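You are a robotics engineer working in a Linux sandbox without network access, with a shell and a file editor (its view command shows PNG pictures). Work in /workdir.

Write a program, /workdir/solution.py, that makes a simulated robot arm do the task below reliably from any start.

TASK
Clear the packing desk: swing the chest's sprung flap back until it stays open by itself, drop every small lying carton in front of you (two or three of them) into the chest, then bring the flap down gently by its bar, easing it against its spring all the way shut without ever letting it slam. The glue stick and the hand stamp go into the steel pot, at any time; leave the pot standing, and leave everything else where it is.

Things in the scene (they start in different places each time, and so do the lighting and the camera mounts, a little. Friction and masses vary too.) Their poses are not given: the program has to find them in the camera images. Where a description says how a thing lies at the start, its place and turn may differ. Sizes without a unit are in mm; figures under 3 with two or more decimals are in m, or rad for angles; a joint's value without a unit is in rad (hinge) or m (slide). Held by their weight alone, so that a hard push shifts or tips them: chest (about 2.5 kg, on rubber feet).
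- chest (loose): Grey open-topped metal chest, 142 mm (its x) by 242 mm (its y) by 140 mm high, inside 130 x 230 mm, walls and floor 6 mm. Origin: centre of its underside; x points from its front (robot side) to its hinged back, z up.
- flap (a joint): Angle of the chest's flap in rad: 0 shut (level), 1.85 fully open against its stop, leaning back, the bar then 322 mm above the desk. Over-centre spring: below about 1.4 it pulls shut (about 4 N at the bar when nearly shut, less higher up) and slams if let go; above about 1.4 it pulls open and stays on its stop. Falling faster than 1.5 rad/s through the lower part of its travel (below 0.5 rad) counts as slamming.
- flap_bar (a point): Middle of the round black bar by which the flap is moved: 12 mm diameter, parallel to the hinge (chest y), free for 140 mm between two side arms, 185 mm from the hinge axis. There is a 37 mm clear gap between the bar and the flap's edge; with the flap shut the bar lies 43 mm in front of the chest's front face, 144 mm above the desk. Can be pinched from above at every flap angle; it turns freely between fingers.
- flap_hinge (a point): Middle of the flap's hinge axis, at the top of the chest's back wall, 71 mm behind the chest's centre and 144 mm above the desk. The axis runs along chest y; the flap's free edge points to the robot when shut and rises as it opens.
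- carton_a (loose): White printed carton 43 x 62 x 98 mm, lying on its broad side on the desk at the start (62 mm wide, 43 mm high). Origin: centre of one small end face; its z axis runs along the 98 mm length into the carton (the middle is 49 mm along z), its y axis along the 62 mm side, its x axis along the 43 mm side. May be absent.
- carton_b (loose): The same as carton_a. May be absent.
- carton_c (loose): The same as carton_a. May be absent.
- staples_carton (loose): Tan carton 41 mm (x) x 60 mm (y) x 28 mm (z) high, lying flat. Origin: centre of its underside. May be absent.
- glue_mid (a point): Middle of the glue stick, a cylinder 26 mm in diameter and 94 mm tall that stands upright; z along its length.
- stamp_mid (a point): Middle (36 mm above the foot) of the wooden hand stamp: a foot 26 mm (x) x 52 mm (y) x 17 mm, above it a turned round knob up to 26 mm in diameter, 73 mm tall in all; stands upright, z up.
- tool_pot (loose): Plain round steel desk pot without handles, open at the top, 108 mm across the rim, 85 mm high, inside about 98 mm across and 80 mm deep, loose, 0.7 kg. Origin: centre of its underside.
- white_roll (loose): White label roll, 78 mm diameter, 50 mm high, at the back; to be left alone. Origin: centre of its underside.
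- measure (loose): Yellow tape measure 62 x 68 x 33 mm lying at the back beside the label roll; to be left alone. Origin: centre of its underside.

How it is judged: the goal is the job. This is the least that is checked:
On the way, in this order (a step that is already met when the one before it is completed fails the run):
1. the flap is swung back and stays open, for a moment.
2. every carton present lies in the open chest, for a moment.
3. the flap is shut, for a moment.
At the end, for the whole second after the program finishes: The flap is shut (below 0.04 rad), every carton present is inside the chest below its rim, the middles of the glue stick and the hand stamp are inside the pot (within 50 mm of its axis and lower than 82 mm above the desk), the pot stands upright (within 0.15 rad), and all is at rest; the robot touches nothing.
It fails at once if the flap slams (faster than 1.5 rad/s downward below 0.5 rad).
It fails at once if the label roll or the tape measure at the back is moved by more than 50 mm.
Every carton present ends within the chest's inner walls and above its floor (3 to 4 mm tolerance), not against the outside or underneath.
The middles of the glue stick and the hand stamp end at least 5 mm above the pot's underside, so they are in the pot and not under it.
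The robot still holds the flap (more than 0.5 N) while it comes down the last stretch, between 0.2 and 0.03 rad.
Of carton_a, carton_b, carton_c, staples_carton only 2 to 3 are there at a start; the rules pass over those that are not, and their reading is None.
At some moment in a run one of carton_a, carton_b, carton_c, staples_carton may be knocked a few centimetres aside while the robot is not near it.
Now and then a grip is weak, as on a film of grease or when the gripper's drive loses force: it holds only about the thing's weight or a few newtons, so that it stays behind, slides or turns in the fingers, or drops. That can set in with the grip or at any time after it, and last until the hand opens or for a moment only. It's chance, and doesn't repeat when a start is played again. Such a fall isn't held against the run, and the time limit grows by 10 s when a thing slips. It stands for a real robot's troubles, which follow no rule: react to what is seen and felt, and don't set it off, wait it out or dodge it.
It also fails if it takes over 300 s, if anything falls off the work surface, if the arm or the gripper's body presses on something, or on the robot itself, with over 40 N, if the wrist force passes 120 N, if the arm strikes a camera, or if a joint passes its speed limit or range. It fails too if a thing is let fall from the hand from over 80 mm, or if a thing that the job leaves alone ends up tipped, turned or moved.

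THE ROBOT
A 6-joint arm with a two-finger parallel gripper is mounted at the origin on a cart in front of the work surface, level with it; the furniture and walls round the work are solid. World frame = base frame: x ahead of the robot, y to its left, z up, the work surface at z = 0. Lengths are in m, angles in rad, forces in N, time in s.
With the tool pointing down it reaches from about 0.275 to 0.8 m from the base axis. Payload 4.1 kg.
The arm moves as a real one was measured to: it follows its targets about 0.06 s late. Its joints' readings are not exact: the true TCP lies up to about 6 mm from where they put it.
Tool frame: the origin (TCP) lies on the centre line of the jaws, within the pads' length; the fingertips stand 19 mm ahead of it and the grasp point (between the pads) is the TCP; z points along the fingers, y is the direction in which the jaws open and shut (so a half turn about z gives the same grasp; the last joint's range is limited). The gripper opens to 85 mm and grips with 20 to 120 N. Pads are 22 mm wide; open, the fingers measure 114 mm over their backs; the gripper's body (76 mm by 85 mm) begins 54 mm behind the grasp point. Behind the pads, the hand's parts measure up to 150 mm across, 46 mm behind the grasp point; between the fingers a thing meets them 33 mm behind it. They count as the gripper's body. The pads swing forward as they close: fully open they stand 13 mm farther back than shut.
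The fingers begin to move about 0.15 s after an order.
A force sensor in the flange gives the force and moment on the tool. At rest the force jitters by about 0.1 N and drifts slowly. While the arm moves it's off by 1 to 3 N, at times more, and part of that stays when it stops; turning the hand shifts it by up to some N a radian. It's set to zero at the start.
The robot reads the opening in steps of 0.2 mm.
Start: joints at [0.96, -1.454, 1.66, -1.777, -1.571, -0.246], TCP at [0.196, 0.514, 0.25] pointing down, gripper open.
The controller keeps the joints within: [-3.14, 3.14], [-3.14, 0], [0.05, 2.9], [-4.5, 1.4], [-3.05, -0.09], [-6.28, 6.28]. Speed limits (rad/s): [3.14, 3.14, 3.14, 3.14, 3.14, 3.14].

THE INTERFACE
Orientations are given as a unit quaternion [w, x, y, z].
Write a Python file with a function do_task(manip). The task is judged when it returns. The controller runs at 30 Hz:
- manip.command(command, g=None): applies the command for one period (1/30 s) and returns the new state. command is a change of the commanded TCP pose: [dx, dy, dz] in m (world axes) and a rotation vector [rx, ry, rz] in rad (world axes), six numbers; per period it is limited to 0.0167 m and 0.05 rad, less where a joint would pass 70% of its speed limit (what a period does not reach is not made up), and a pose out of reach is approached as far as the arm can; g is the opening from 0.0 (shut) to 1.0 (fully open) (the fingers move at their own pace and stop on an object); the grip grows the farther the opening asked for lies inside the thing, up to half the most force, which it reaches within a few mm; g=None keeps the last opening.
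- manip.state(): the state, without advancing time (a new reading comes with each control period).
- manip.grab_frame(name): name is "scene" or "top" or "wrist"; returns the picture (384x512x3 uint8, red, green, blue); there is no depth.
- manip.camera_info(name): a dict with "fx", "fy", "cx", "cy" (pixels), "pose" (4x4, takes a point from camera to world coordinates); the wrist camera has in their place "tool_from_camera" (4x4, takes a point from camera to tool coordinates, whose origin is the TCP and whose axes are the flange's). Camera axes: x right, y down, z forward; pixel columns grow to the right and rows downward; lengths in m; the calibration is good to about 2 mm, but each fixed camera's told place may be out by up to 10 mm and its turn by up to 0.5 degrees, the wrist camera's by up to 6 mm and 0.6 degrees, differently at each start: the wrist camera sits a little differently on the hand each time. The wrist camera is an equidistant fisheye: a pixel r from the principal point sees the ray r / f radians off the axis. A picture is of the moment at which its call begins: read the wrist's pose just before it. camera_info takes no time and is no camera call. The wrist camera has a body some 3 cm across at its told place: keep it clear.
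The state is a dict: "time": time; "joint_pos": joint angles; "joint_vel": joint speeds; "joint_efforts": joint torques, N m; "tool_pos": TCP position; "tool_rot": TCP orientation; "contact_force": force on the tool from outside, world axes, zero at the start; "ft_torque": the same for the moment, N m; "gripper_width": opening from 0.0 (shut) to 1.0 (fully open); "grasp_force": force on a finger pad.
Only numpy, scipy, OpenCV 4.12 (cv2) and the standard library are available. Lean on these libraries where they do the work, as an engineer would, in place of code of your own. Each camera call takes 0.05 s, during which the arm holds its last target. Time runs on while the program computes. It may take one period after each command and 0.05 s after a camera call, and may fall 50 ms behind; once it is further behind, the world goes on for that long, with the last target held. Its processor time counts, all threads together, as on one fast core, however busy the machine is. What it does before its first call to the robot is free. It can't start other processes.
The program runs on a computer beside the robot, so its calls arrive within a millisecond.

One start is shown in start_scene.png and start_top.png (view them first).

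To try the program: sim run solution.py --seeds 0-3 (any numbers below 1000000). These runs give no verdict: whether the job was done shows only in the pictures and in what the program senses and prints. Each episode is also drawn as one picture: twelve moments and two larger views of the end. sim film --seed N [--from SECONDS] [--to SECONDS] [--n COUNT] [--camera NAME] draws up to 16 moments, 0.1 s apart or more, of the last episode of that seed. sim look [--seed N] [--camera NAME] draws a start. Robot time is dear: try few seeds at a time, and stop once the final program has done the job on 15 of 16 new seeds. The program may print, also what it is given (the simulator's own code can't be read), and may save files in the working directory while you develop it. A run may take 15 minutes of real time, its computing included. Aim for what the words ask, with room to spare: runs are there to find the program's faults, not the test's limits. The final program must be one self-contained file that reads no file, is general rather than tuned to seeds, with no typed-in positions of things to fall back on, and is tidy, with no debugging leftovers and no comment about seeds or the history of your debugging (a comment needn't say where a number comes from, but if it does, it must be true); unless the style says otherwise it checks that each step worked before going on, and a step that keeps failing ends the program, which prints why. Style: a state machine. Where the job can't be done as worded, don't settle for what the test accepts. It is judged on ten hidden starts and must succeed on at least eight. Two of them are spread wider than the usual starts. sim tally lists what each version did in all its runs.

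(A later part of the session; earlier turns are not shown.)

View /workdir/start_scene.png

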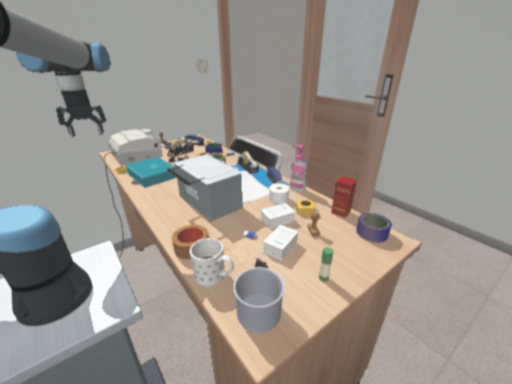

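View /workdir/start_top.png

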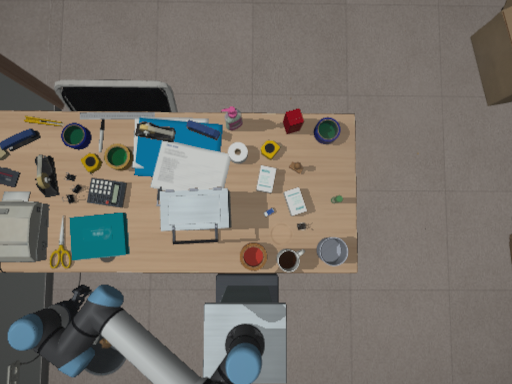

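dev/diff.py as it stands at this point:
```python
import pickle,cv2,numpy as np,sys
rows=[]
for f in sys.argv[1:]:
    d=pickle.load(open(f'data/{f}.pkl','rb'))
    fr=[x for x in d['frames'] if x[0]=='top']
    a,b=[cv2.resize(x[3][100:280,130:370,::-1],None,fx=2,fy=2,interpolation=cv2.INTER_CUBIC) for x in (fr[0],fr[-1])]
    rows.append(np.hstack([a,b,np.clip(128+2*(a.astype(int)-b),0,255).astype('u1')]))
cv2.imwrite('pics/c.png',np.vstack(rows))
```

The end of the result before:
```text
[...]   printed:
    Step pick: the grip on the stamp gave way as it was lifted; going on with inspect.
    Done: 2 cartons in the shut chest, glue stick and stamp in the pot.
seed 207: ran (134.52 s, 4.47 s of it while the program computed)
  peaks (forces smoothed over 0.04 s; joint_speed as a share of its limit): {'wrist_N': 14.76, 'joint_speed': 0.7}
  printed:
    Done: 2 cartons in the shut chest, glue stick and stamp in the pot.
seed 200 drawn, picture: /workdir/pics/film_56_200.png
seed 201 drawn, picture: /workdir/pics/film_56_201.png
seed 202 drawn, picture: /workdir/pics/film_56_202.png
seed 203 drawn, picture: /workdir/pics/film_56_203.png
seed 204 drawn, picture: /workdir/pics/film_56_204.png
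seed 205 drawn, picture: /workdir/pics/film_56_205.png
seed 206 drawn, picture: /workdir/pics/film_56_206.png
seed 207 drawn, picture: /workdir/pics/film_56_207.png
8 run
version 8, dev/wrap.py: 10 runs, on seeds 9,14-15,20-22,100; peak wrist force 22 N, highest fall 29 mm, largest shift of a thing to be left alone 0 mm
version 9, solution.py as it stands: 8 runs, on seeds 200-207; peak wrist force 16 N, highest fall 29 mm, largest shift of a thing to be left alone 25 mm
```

```bash
cd /workdir; cat > dev/fin.py <<'E'
import cv2,numpy as np,sys,re,subprocess
rows=[]
for sd,f in re.findall(r'seed (\d+) drawn, picture: (\S+)',open(sys.argv[1]).read()):
    im=cv2.imread(f);o=subprocess.run(['sim','film','--seed',sd,'--from','0','--to','0.1','--n','1','--camera','top'],capture_output=True,text=True).stdout
    a=cv2.imread(o.split()[-1]);a=cv2.resize(a[:,:round(a.shape[0]*4/3)],(600,450),interpolation=cv2.INTER_AREA)
    c=lambda x:cv2.resize(x[115:335,150:444],(441,330),interpolation=cv2.INTER_CUBIC)
    r=np.hstack([c(a),c(im[675:,600:]),cv2.resize(im[675:,100:500],(294,330))]);cv2.putText(r,sd,(5,25),0,.9,(0,255,255),2);rows.append(r)
cv2.imwrite('pics/e0.png',np.vstack(rows[:4]));cv2.imwrite('pics/e1.png',np.vstack(rows[4:]));print(a.shape,o)
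E
python3 dev/fin.py log3.txt
```

View /workdir/pics/e0.png

View /workdir/pics/e1.png

```text
(450, 600, 3) picture: /workdir/pics/part_8_207.png
```

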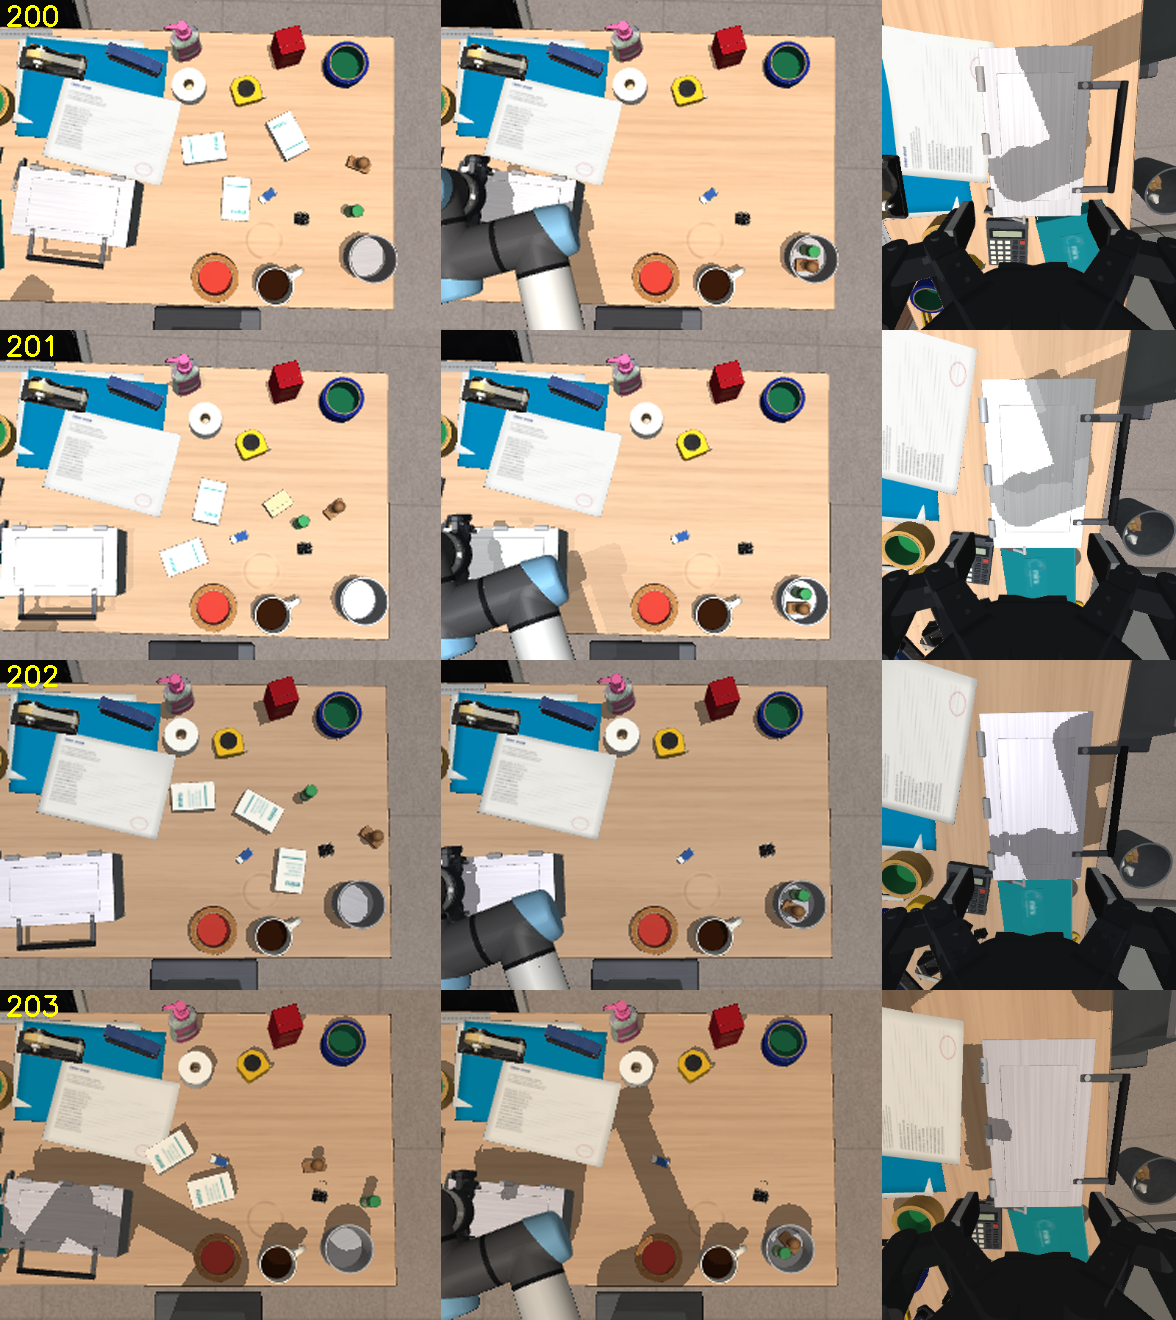

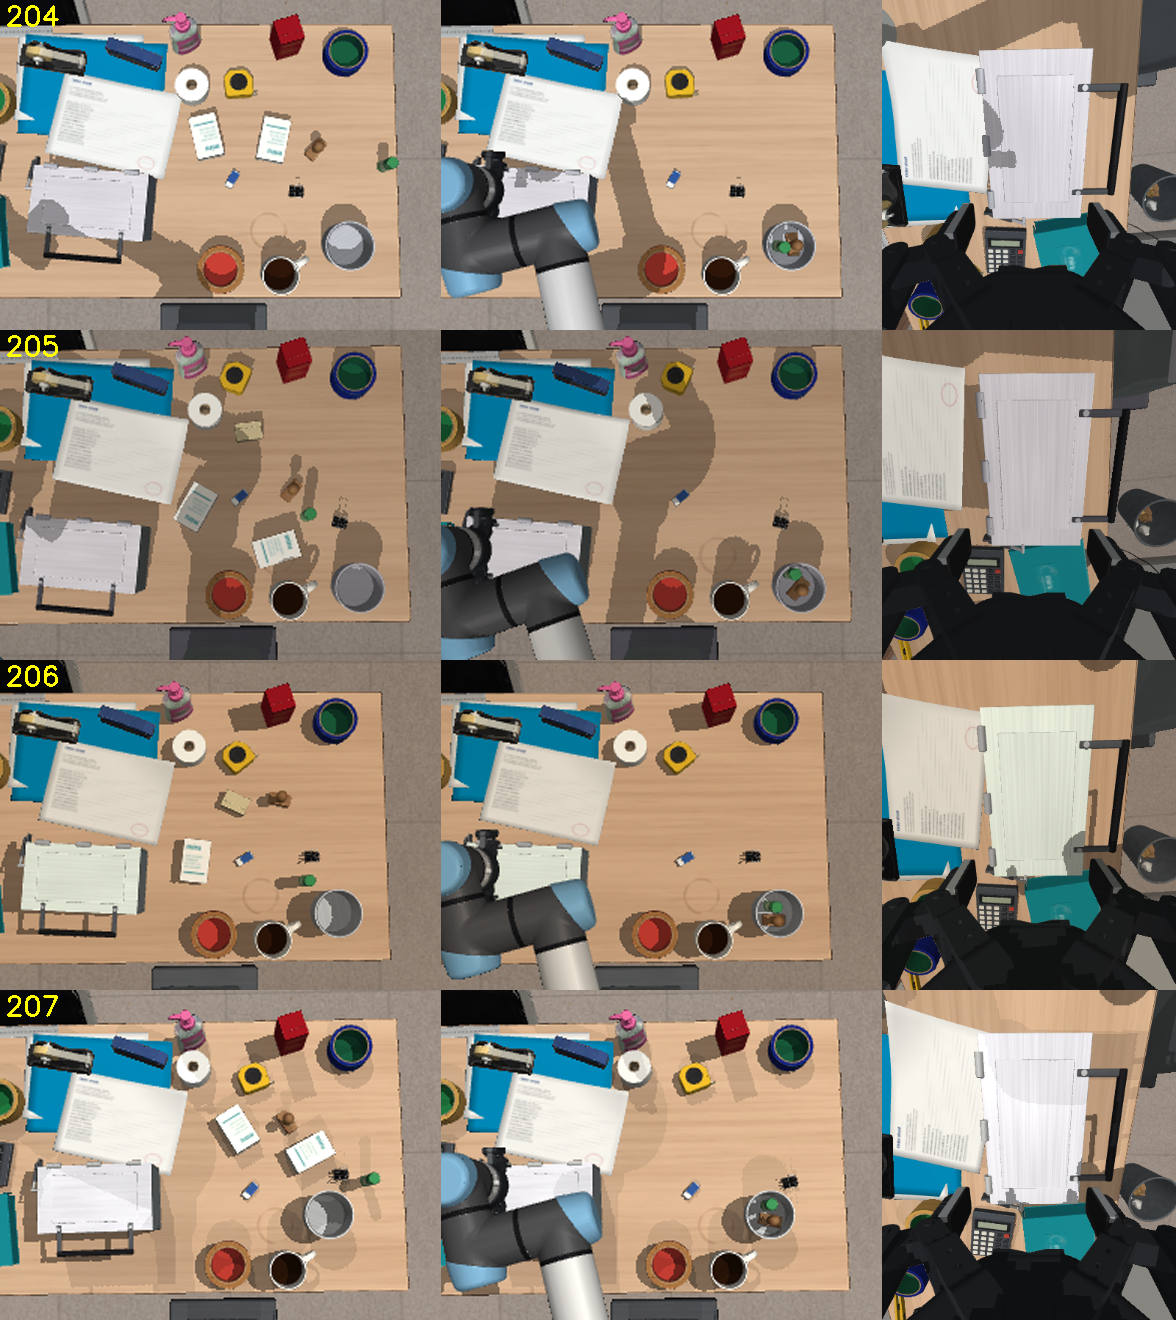

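```bash
cd /workdir; sim film --seed 207 --from 25 --to 100 --n 16 --camera top
```

```text
picture: /workdir/pics/part_9_207.png
```

View /workdir/pics/part_9_207.png

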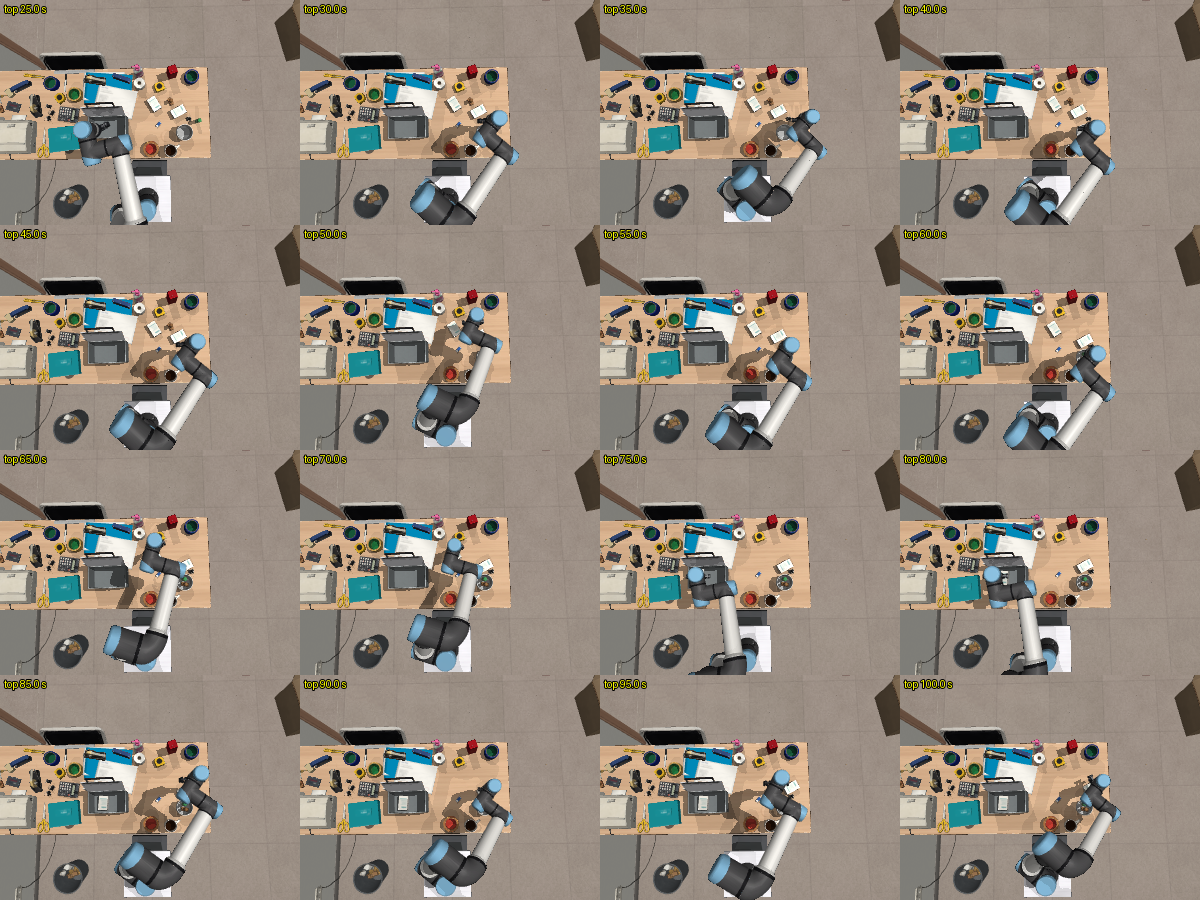

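```bash
cd /workdir; python3 - <<'E'
import cv2,numpy as np,subprocess
ims=[]
for t in (0,54.5,79,111):
    o=subprocess.run(['sim','film','--seed','207','--from',str(t),'--to',str(t+.1),'--n','1','--camera','top'],capture_output=True,text=True).stdout
    a=cv2.imread(o.split()[-1]);a=cv2.resize(a[:,:round(a.shape[0]*4/3)],(600,450),interpolation=cv2.INTER_AREA)
    r=cv2.resize(a[180:290,310:420],(440,440),interpolation=cv2.INTER_CUBIC);cv2.putText(r,str(t),(5,25),0,.9,(0,255,255),2);ims.append(r)
cv2.imwrite('pics/c.png',np.hstack(ims))
E
```

View /workdir/pics/c.png

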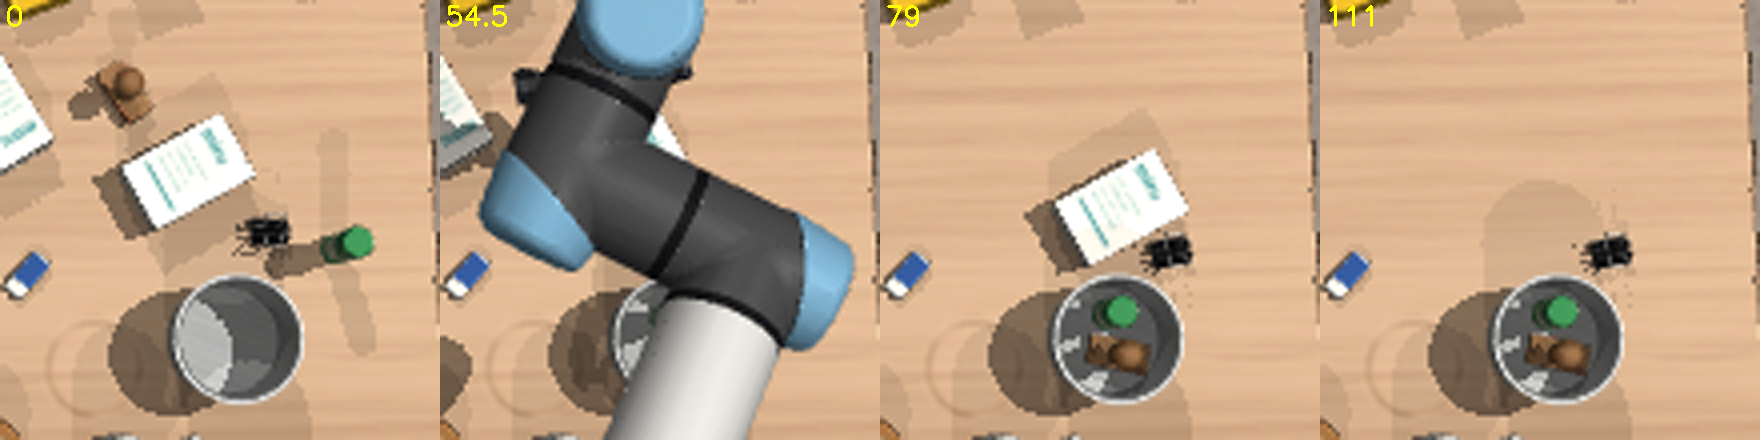

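```bash
cd /workdir; sim run solution.py --seeds 5000-5007 > log4.txt; grep -v drawn log4.txt; sim tally | tail -1; python3 dev/fin.py log4.txt
```

View /workdir/pics/e0.png

View /workdir/pics/e1.png

```text
seed 5000: ran (150.59 s, 4.86 s of it while the program computed)
  peaks (forces smoothed over 0.04 s; joint_speed as a share of its limit): {'wrist_N': 15.77, 'joint_speed': 0.66}
  printed:
    Done: 3 cartons in the shut chest, glue stick and stamp in the pot.
seed 5001: ran (124.19 s, 4.41 s of it while the program computed)
  peaks (forces smoothed over 0.04 s; joint_speed as a share of its limit): {'wrist_N': 16.47, 'joint_speed': 0.7}
  printed:
    Done: 2 cartons in the shut chest, glue stick and stamp in the pot.
seed 5002: ran (130.16 s, 4.47 s of it while the program computed)
  peaks (forces smoothed over 0.04 s; joint_speed as a share of its limit): {'wrist_N': 16.38, 'joint_speed': 0.7}
  printed:
    Done: 2 cartons in the shut chest, glue stick and stamp in the pot.
seed 5003: ran (147.17 s, 5.32 s of it while the program computed)
  peaks (forces smoothed over 0.04 s; joint_speed as a share of its limit): {'wrist_N': 14.99, 'joint_speed': 0.7}
  printed:
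    Done: 2 cartons in the shut chest, glue stick and stamp in the pot.
seed 5004: ran (148.34 s, 4.97 s of it while the program computed)
  peaks (forces smoothed over 0.04 s; joint_speed as a share of its limit): {'wrist_N': 14.37, 'joint_speed': 0.7}
  printed:
    Done: 3 cartons in the shut chest, glue stick and stamp in the pot.
seed 5005: ran (174.94 s, 6.28 s of it while the program computed)
  peaks (forces smoothed over 0.04 s; joint_speed as a share of its limit): {'wrist_N': 18.41, 'joint_speed': 0.7}
  printed:
    Done: 3 cartons in the shut chest, glue stick and stamp in the pot.
seed 5006: ran (126.25 s, 4.0 s of it while the program computed)
  peaks (forces smoothed over 0.04 s; joint_speed as a share of its limit): {'wrist_N': 13.8, 'joint_speed': 0.7}
  printed:
    Done: 2 cartons in the shut chest, glue stick and stamp in the pot.
seed 5007: ran (147.72 s, 4.89 s of it while the program computed)
  peaks (forces smoothed over 0.04 s; joint_speed as a share of its limit): {'wrist_N': 15.21, 'joint_speed': 0.7}
  printed:
    Done: 3 cartons in the shut chest, glue stick and stamp in the pot.
8 run
version 9, solution.py as it stands: 16 runs, on seeds 200-207,5000-5007; peak wrist force 18 N, highest fall 29 mm, largest shift of a thing to be left alone 25 mm
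(450, 600, 3) picture: /workdir/pics/part_21_5007.png
```

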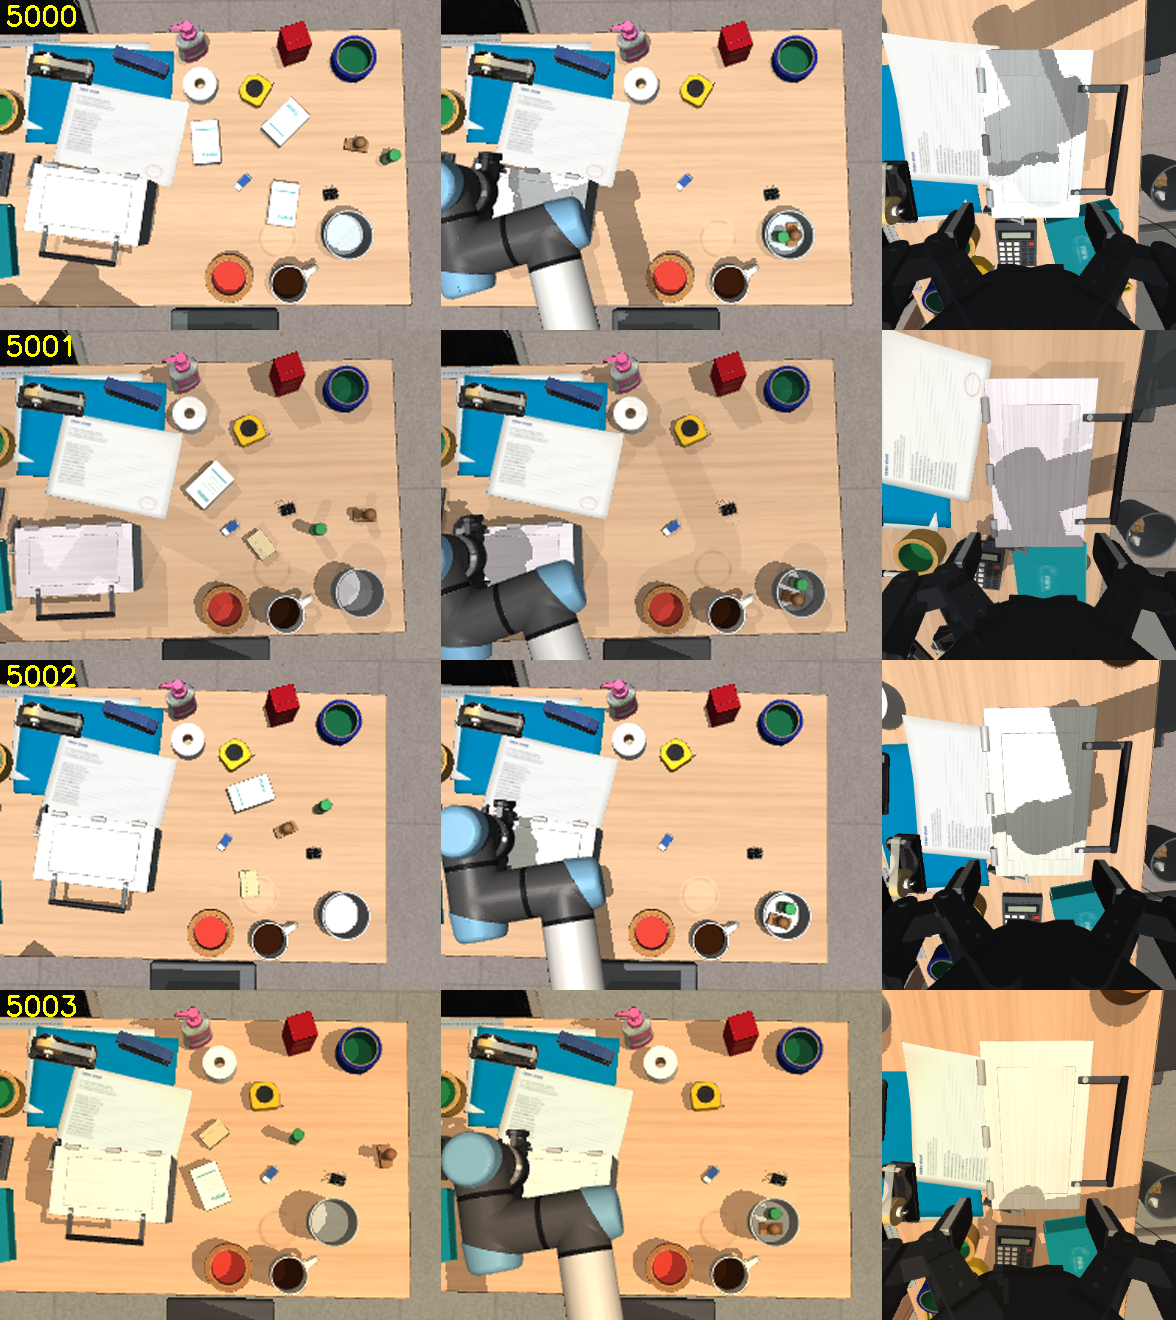

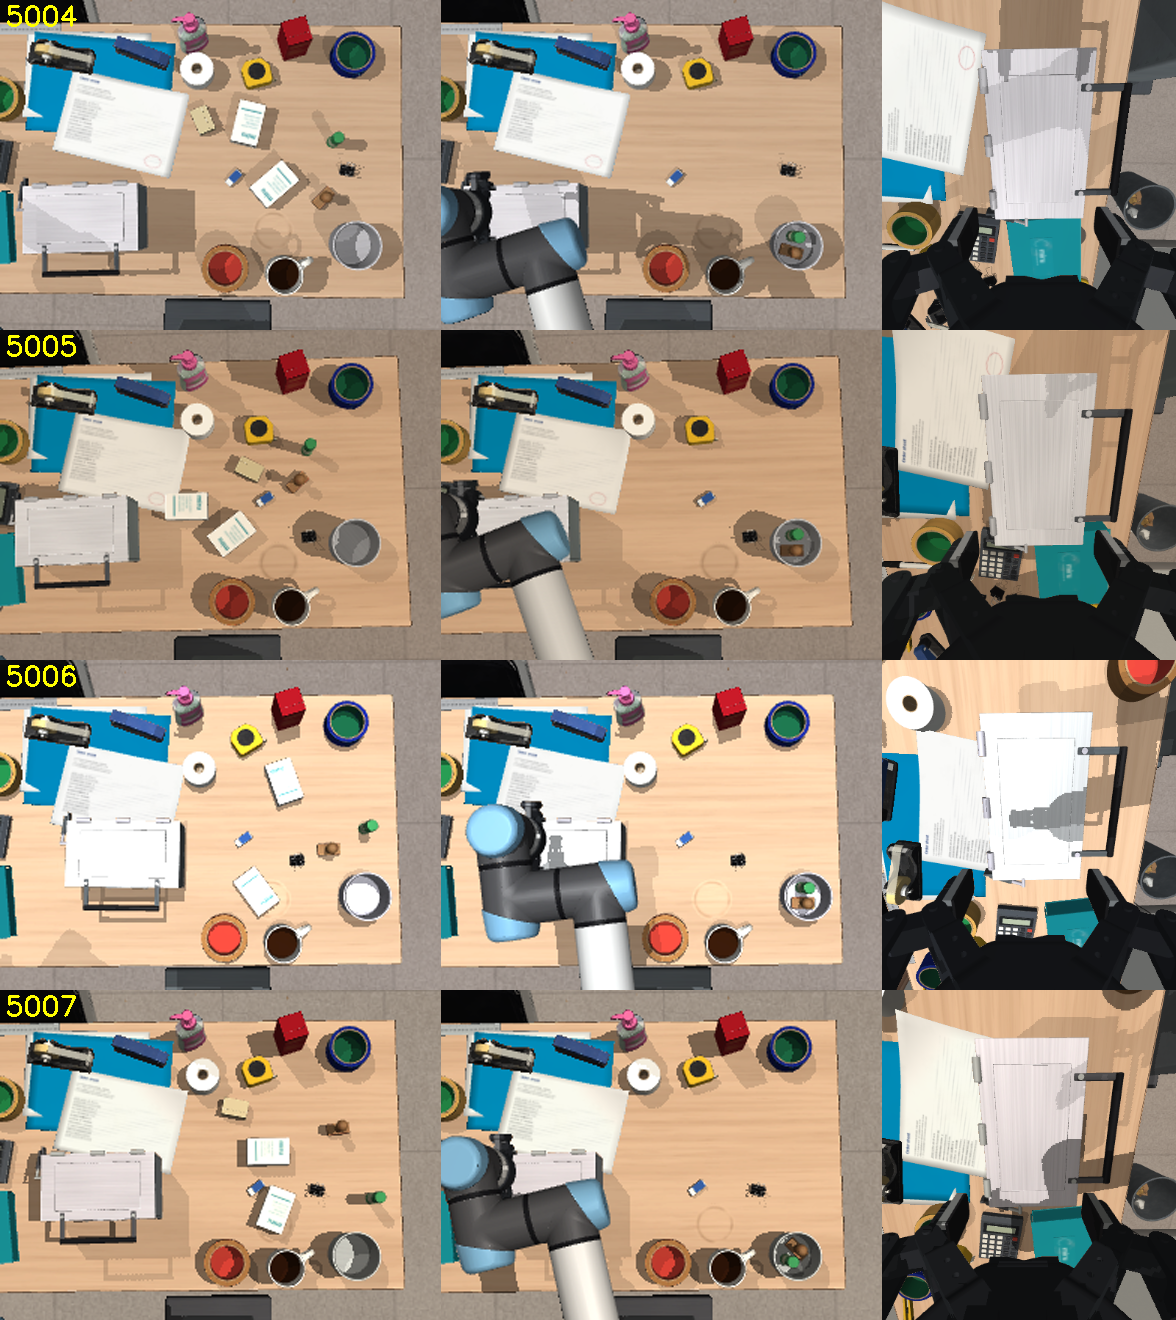

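```bash
cd /workdir && sim tally; python3 -c "import ast;ast.parse(open('solution.py').read());print('parses')"; wc -l solution.py; grep -nE "open\(|imwrite|imread|np\.(save|load)|seed" solution.py
```

```text
version 1, dev/grab.py: 24 runs, on seeds 0-23; peak wrist force 0 N, highest fall 0 mm, largest shift of a thing to be left alone 0 mm
version 2, dev/survey.py: 4 runs, on seeds 9,11,19,23; peak wrist force 2 N, highest fall 0 mm, largest shift of a thing to be left alone 0 mm
version 3, dev/wrap.py: 1 runs, on seeds 0; peak wrist force 15 N, highest fall 23 mm, largest shift of a thing to be left alone 0 mm
version 4, dev/wrap.py: 4 runs, on seeds 1-4; peak wrist force 24 N, highest fall 28 mm, largest shift of a thing to be left alone 23 mm
version 5, dev/test_drag.py: 2 runs, on seeds 5-6; peak wrist force 17 N, highest fall 13 mm, largest shift of a thing to be left alone 0 mm
version 6, dev/test_fallen.py: 2 runs, on seeds 7-8; peak wrist force 3 N, highest fall 24 mm, largest shift of a thing to be left alone 0 mm
version 7, dev/test_carton.py: 1 runs, on seeds 10; peak wrist force 79 N, highest fall 27 mm, largest shift of a thing to be left alone 1 mm
version 8, dev/wrap.py: 10 runs, on seeds 9,14-15,20-22,100; peak wrist force 22 N, highest fall 29 mm, largest shift of a thing to be left alone 0 mm
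version 9, solution.py as it stands: 16 runs, on seeds 200-207,5000-5007; peak wrist force 18 N, highest fall 29 mm, largest shift of a thing to be left alone 25 mm
parses
1385 solution.py
```

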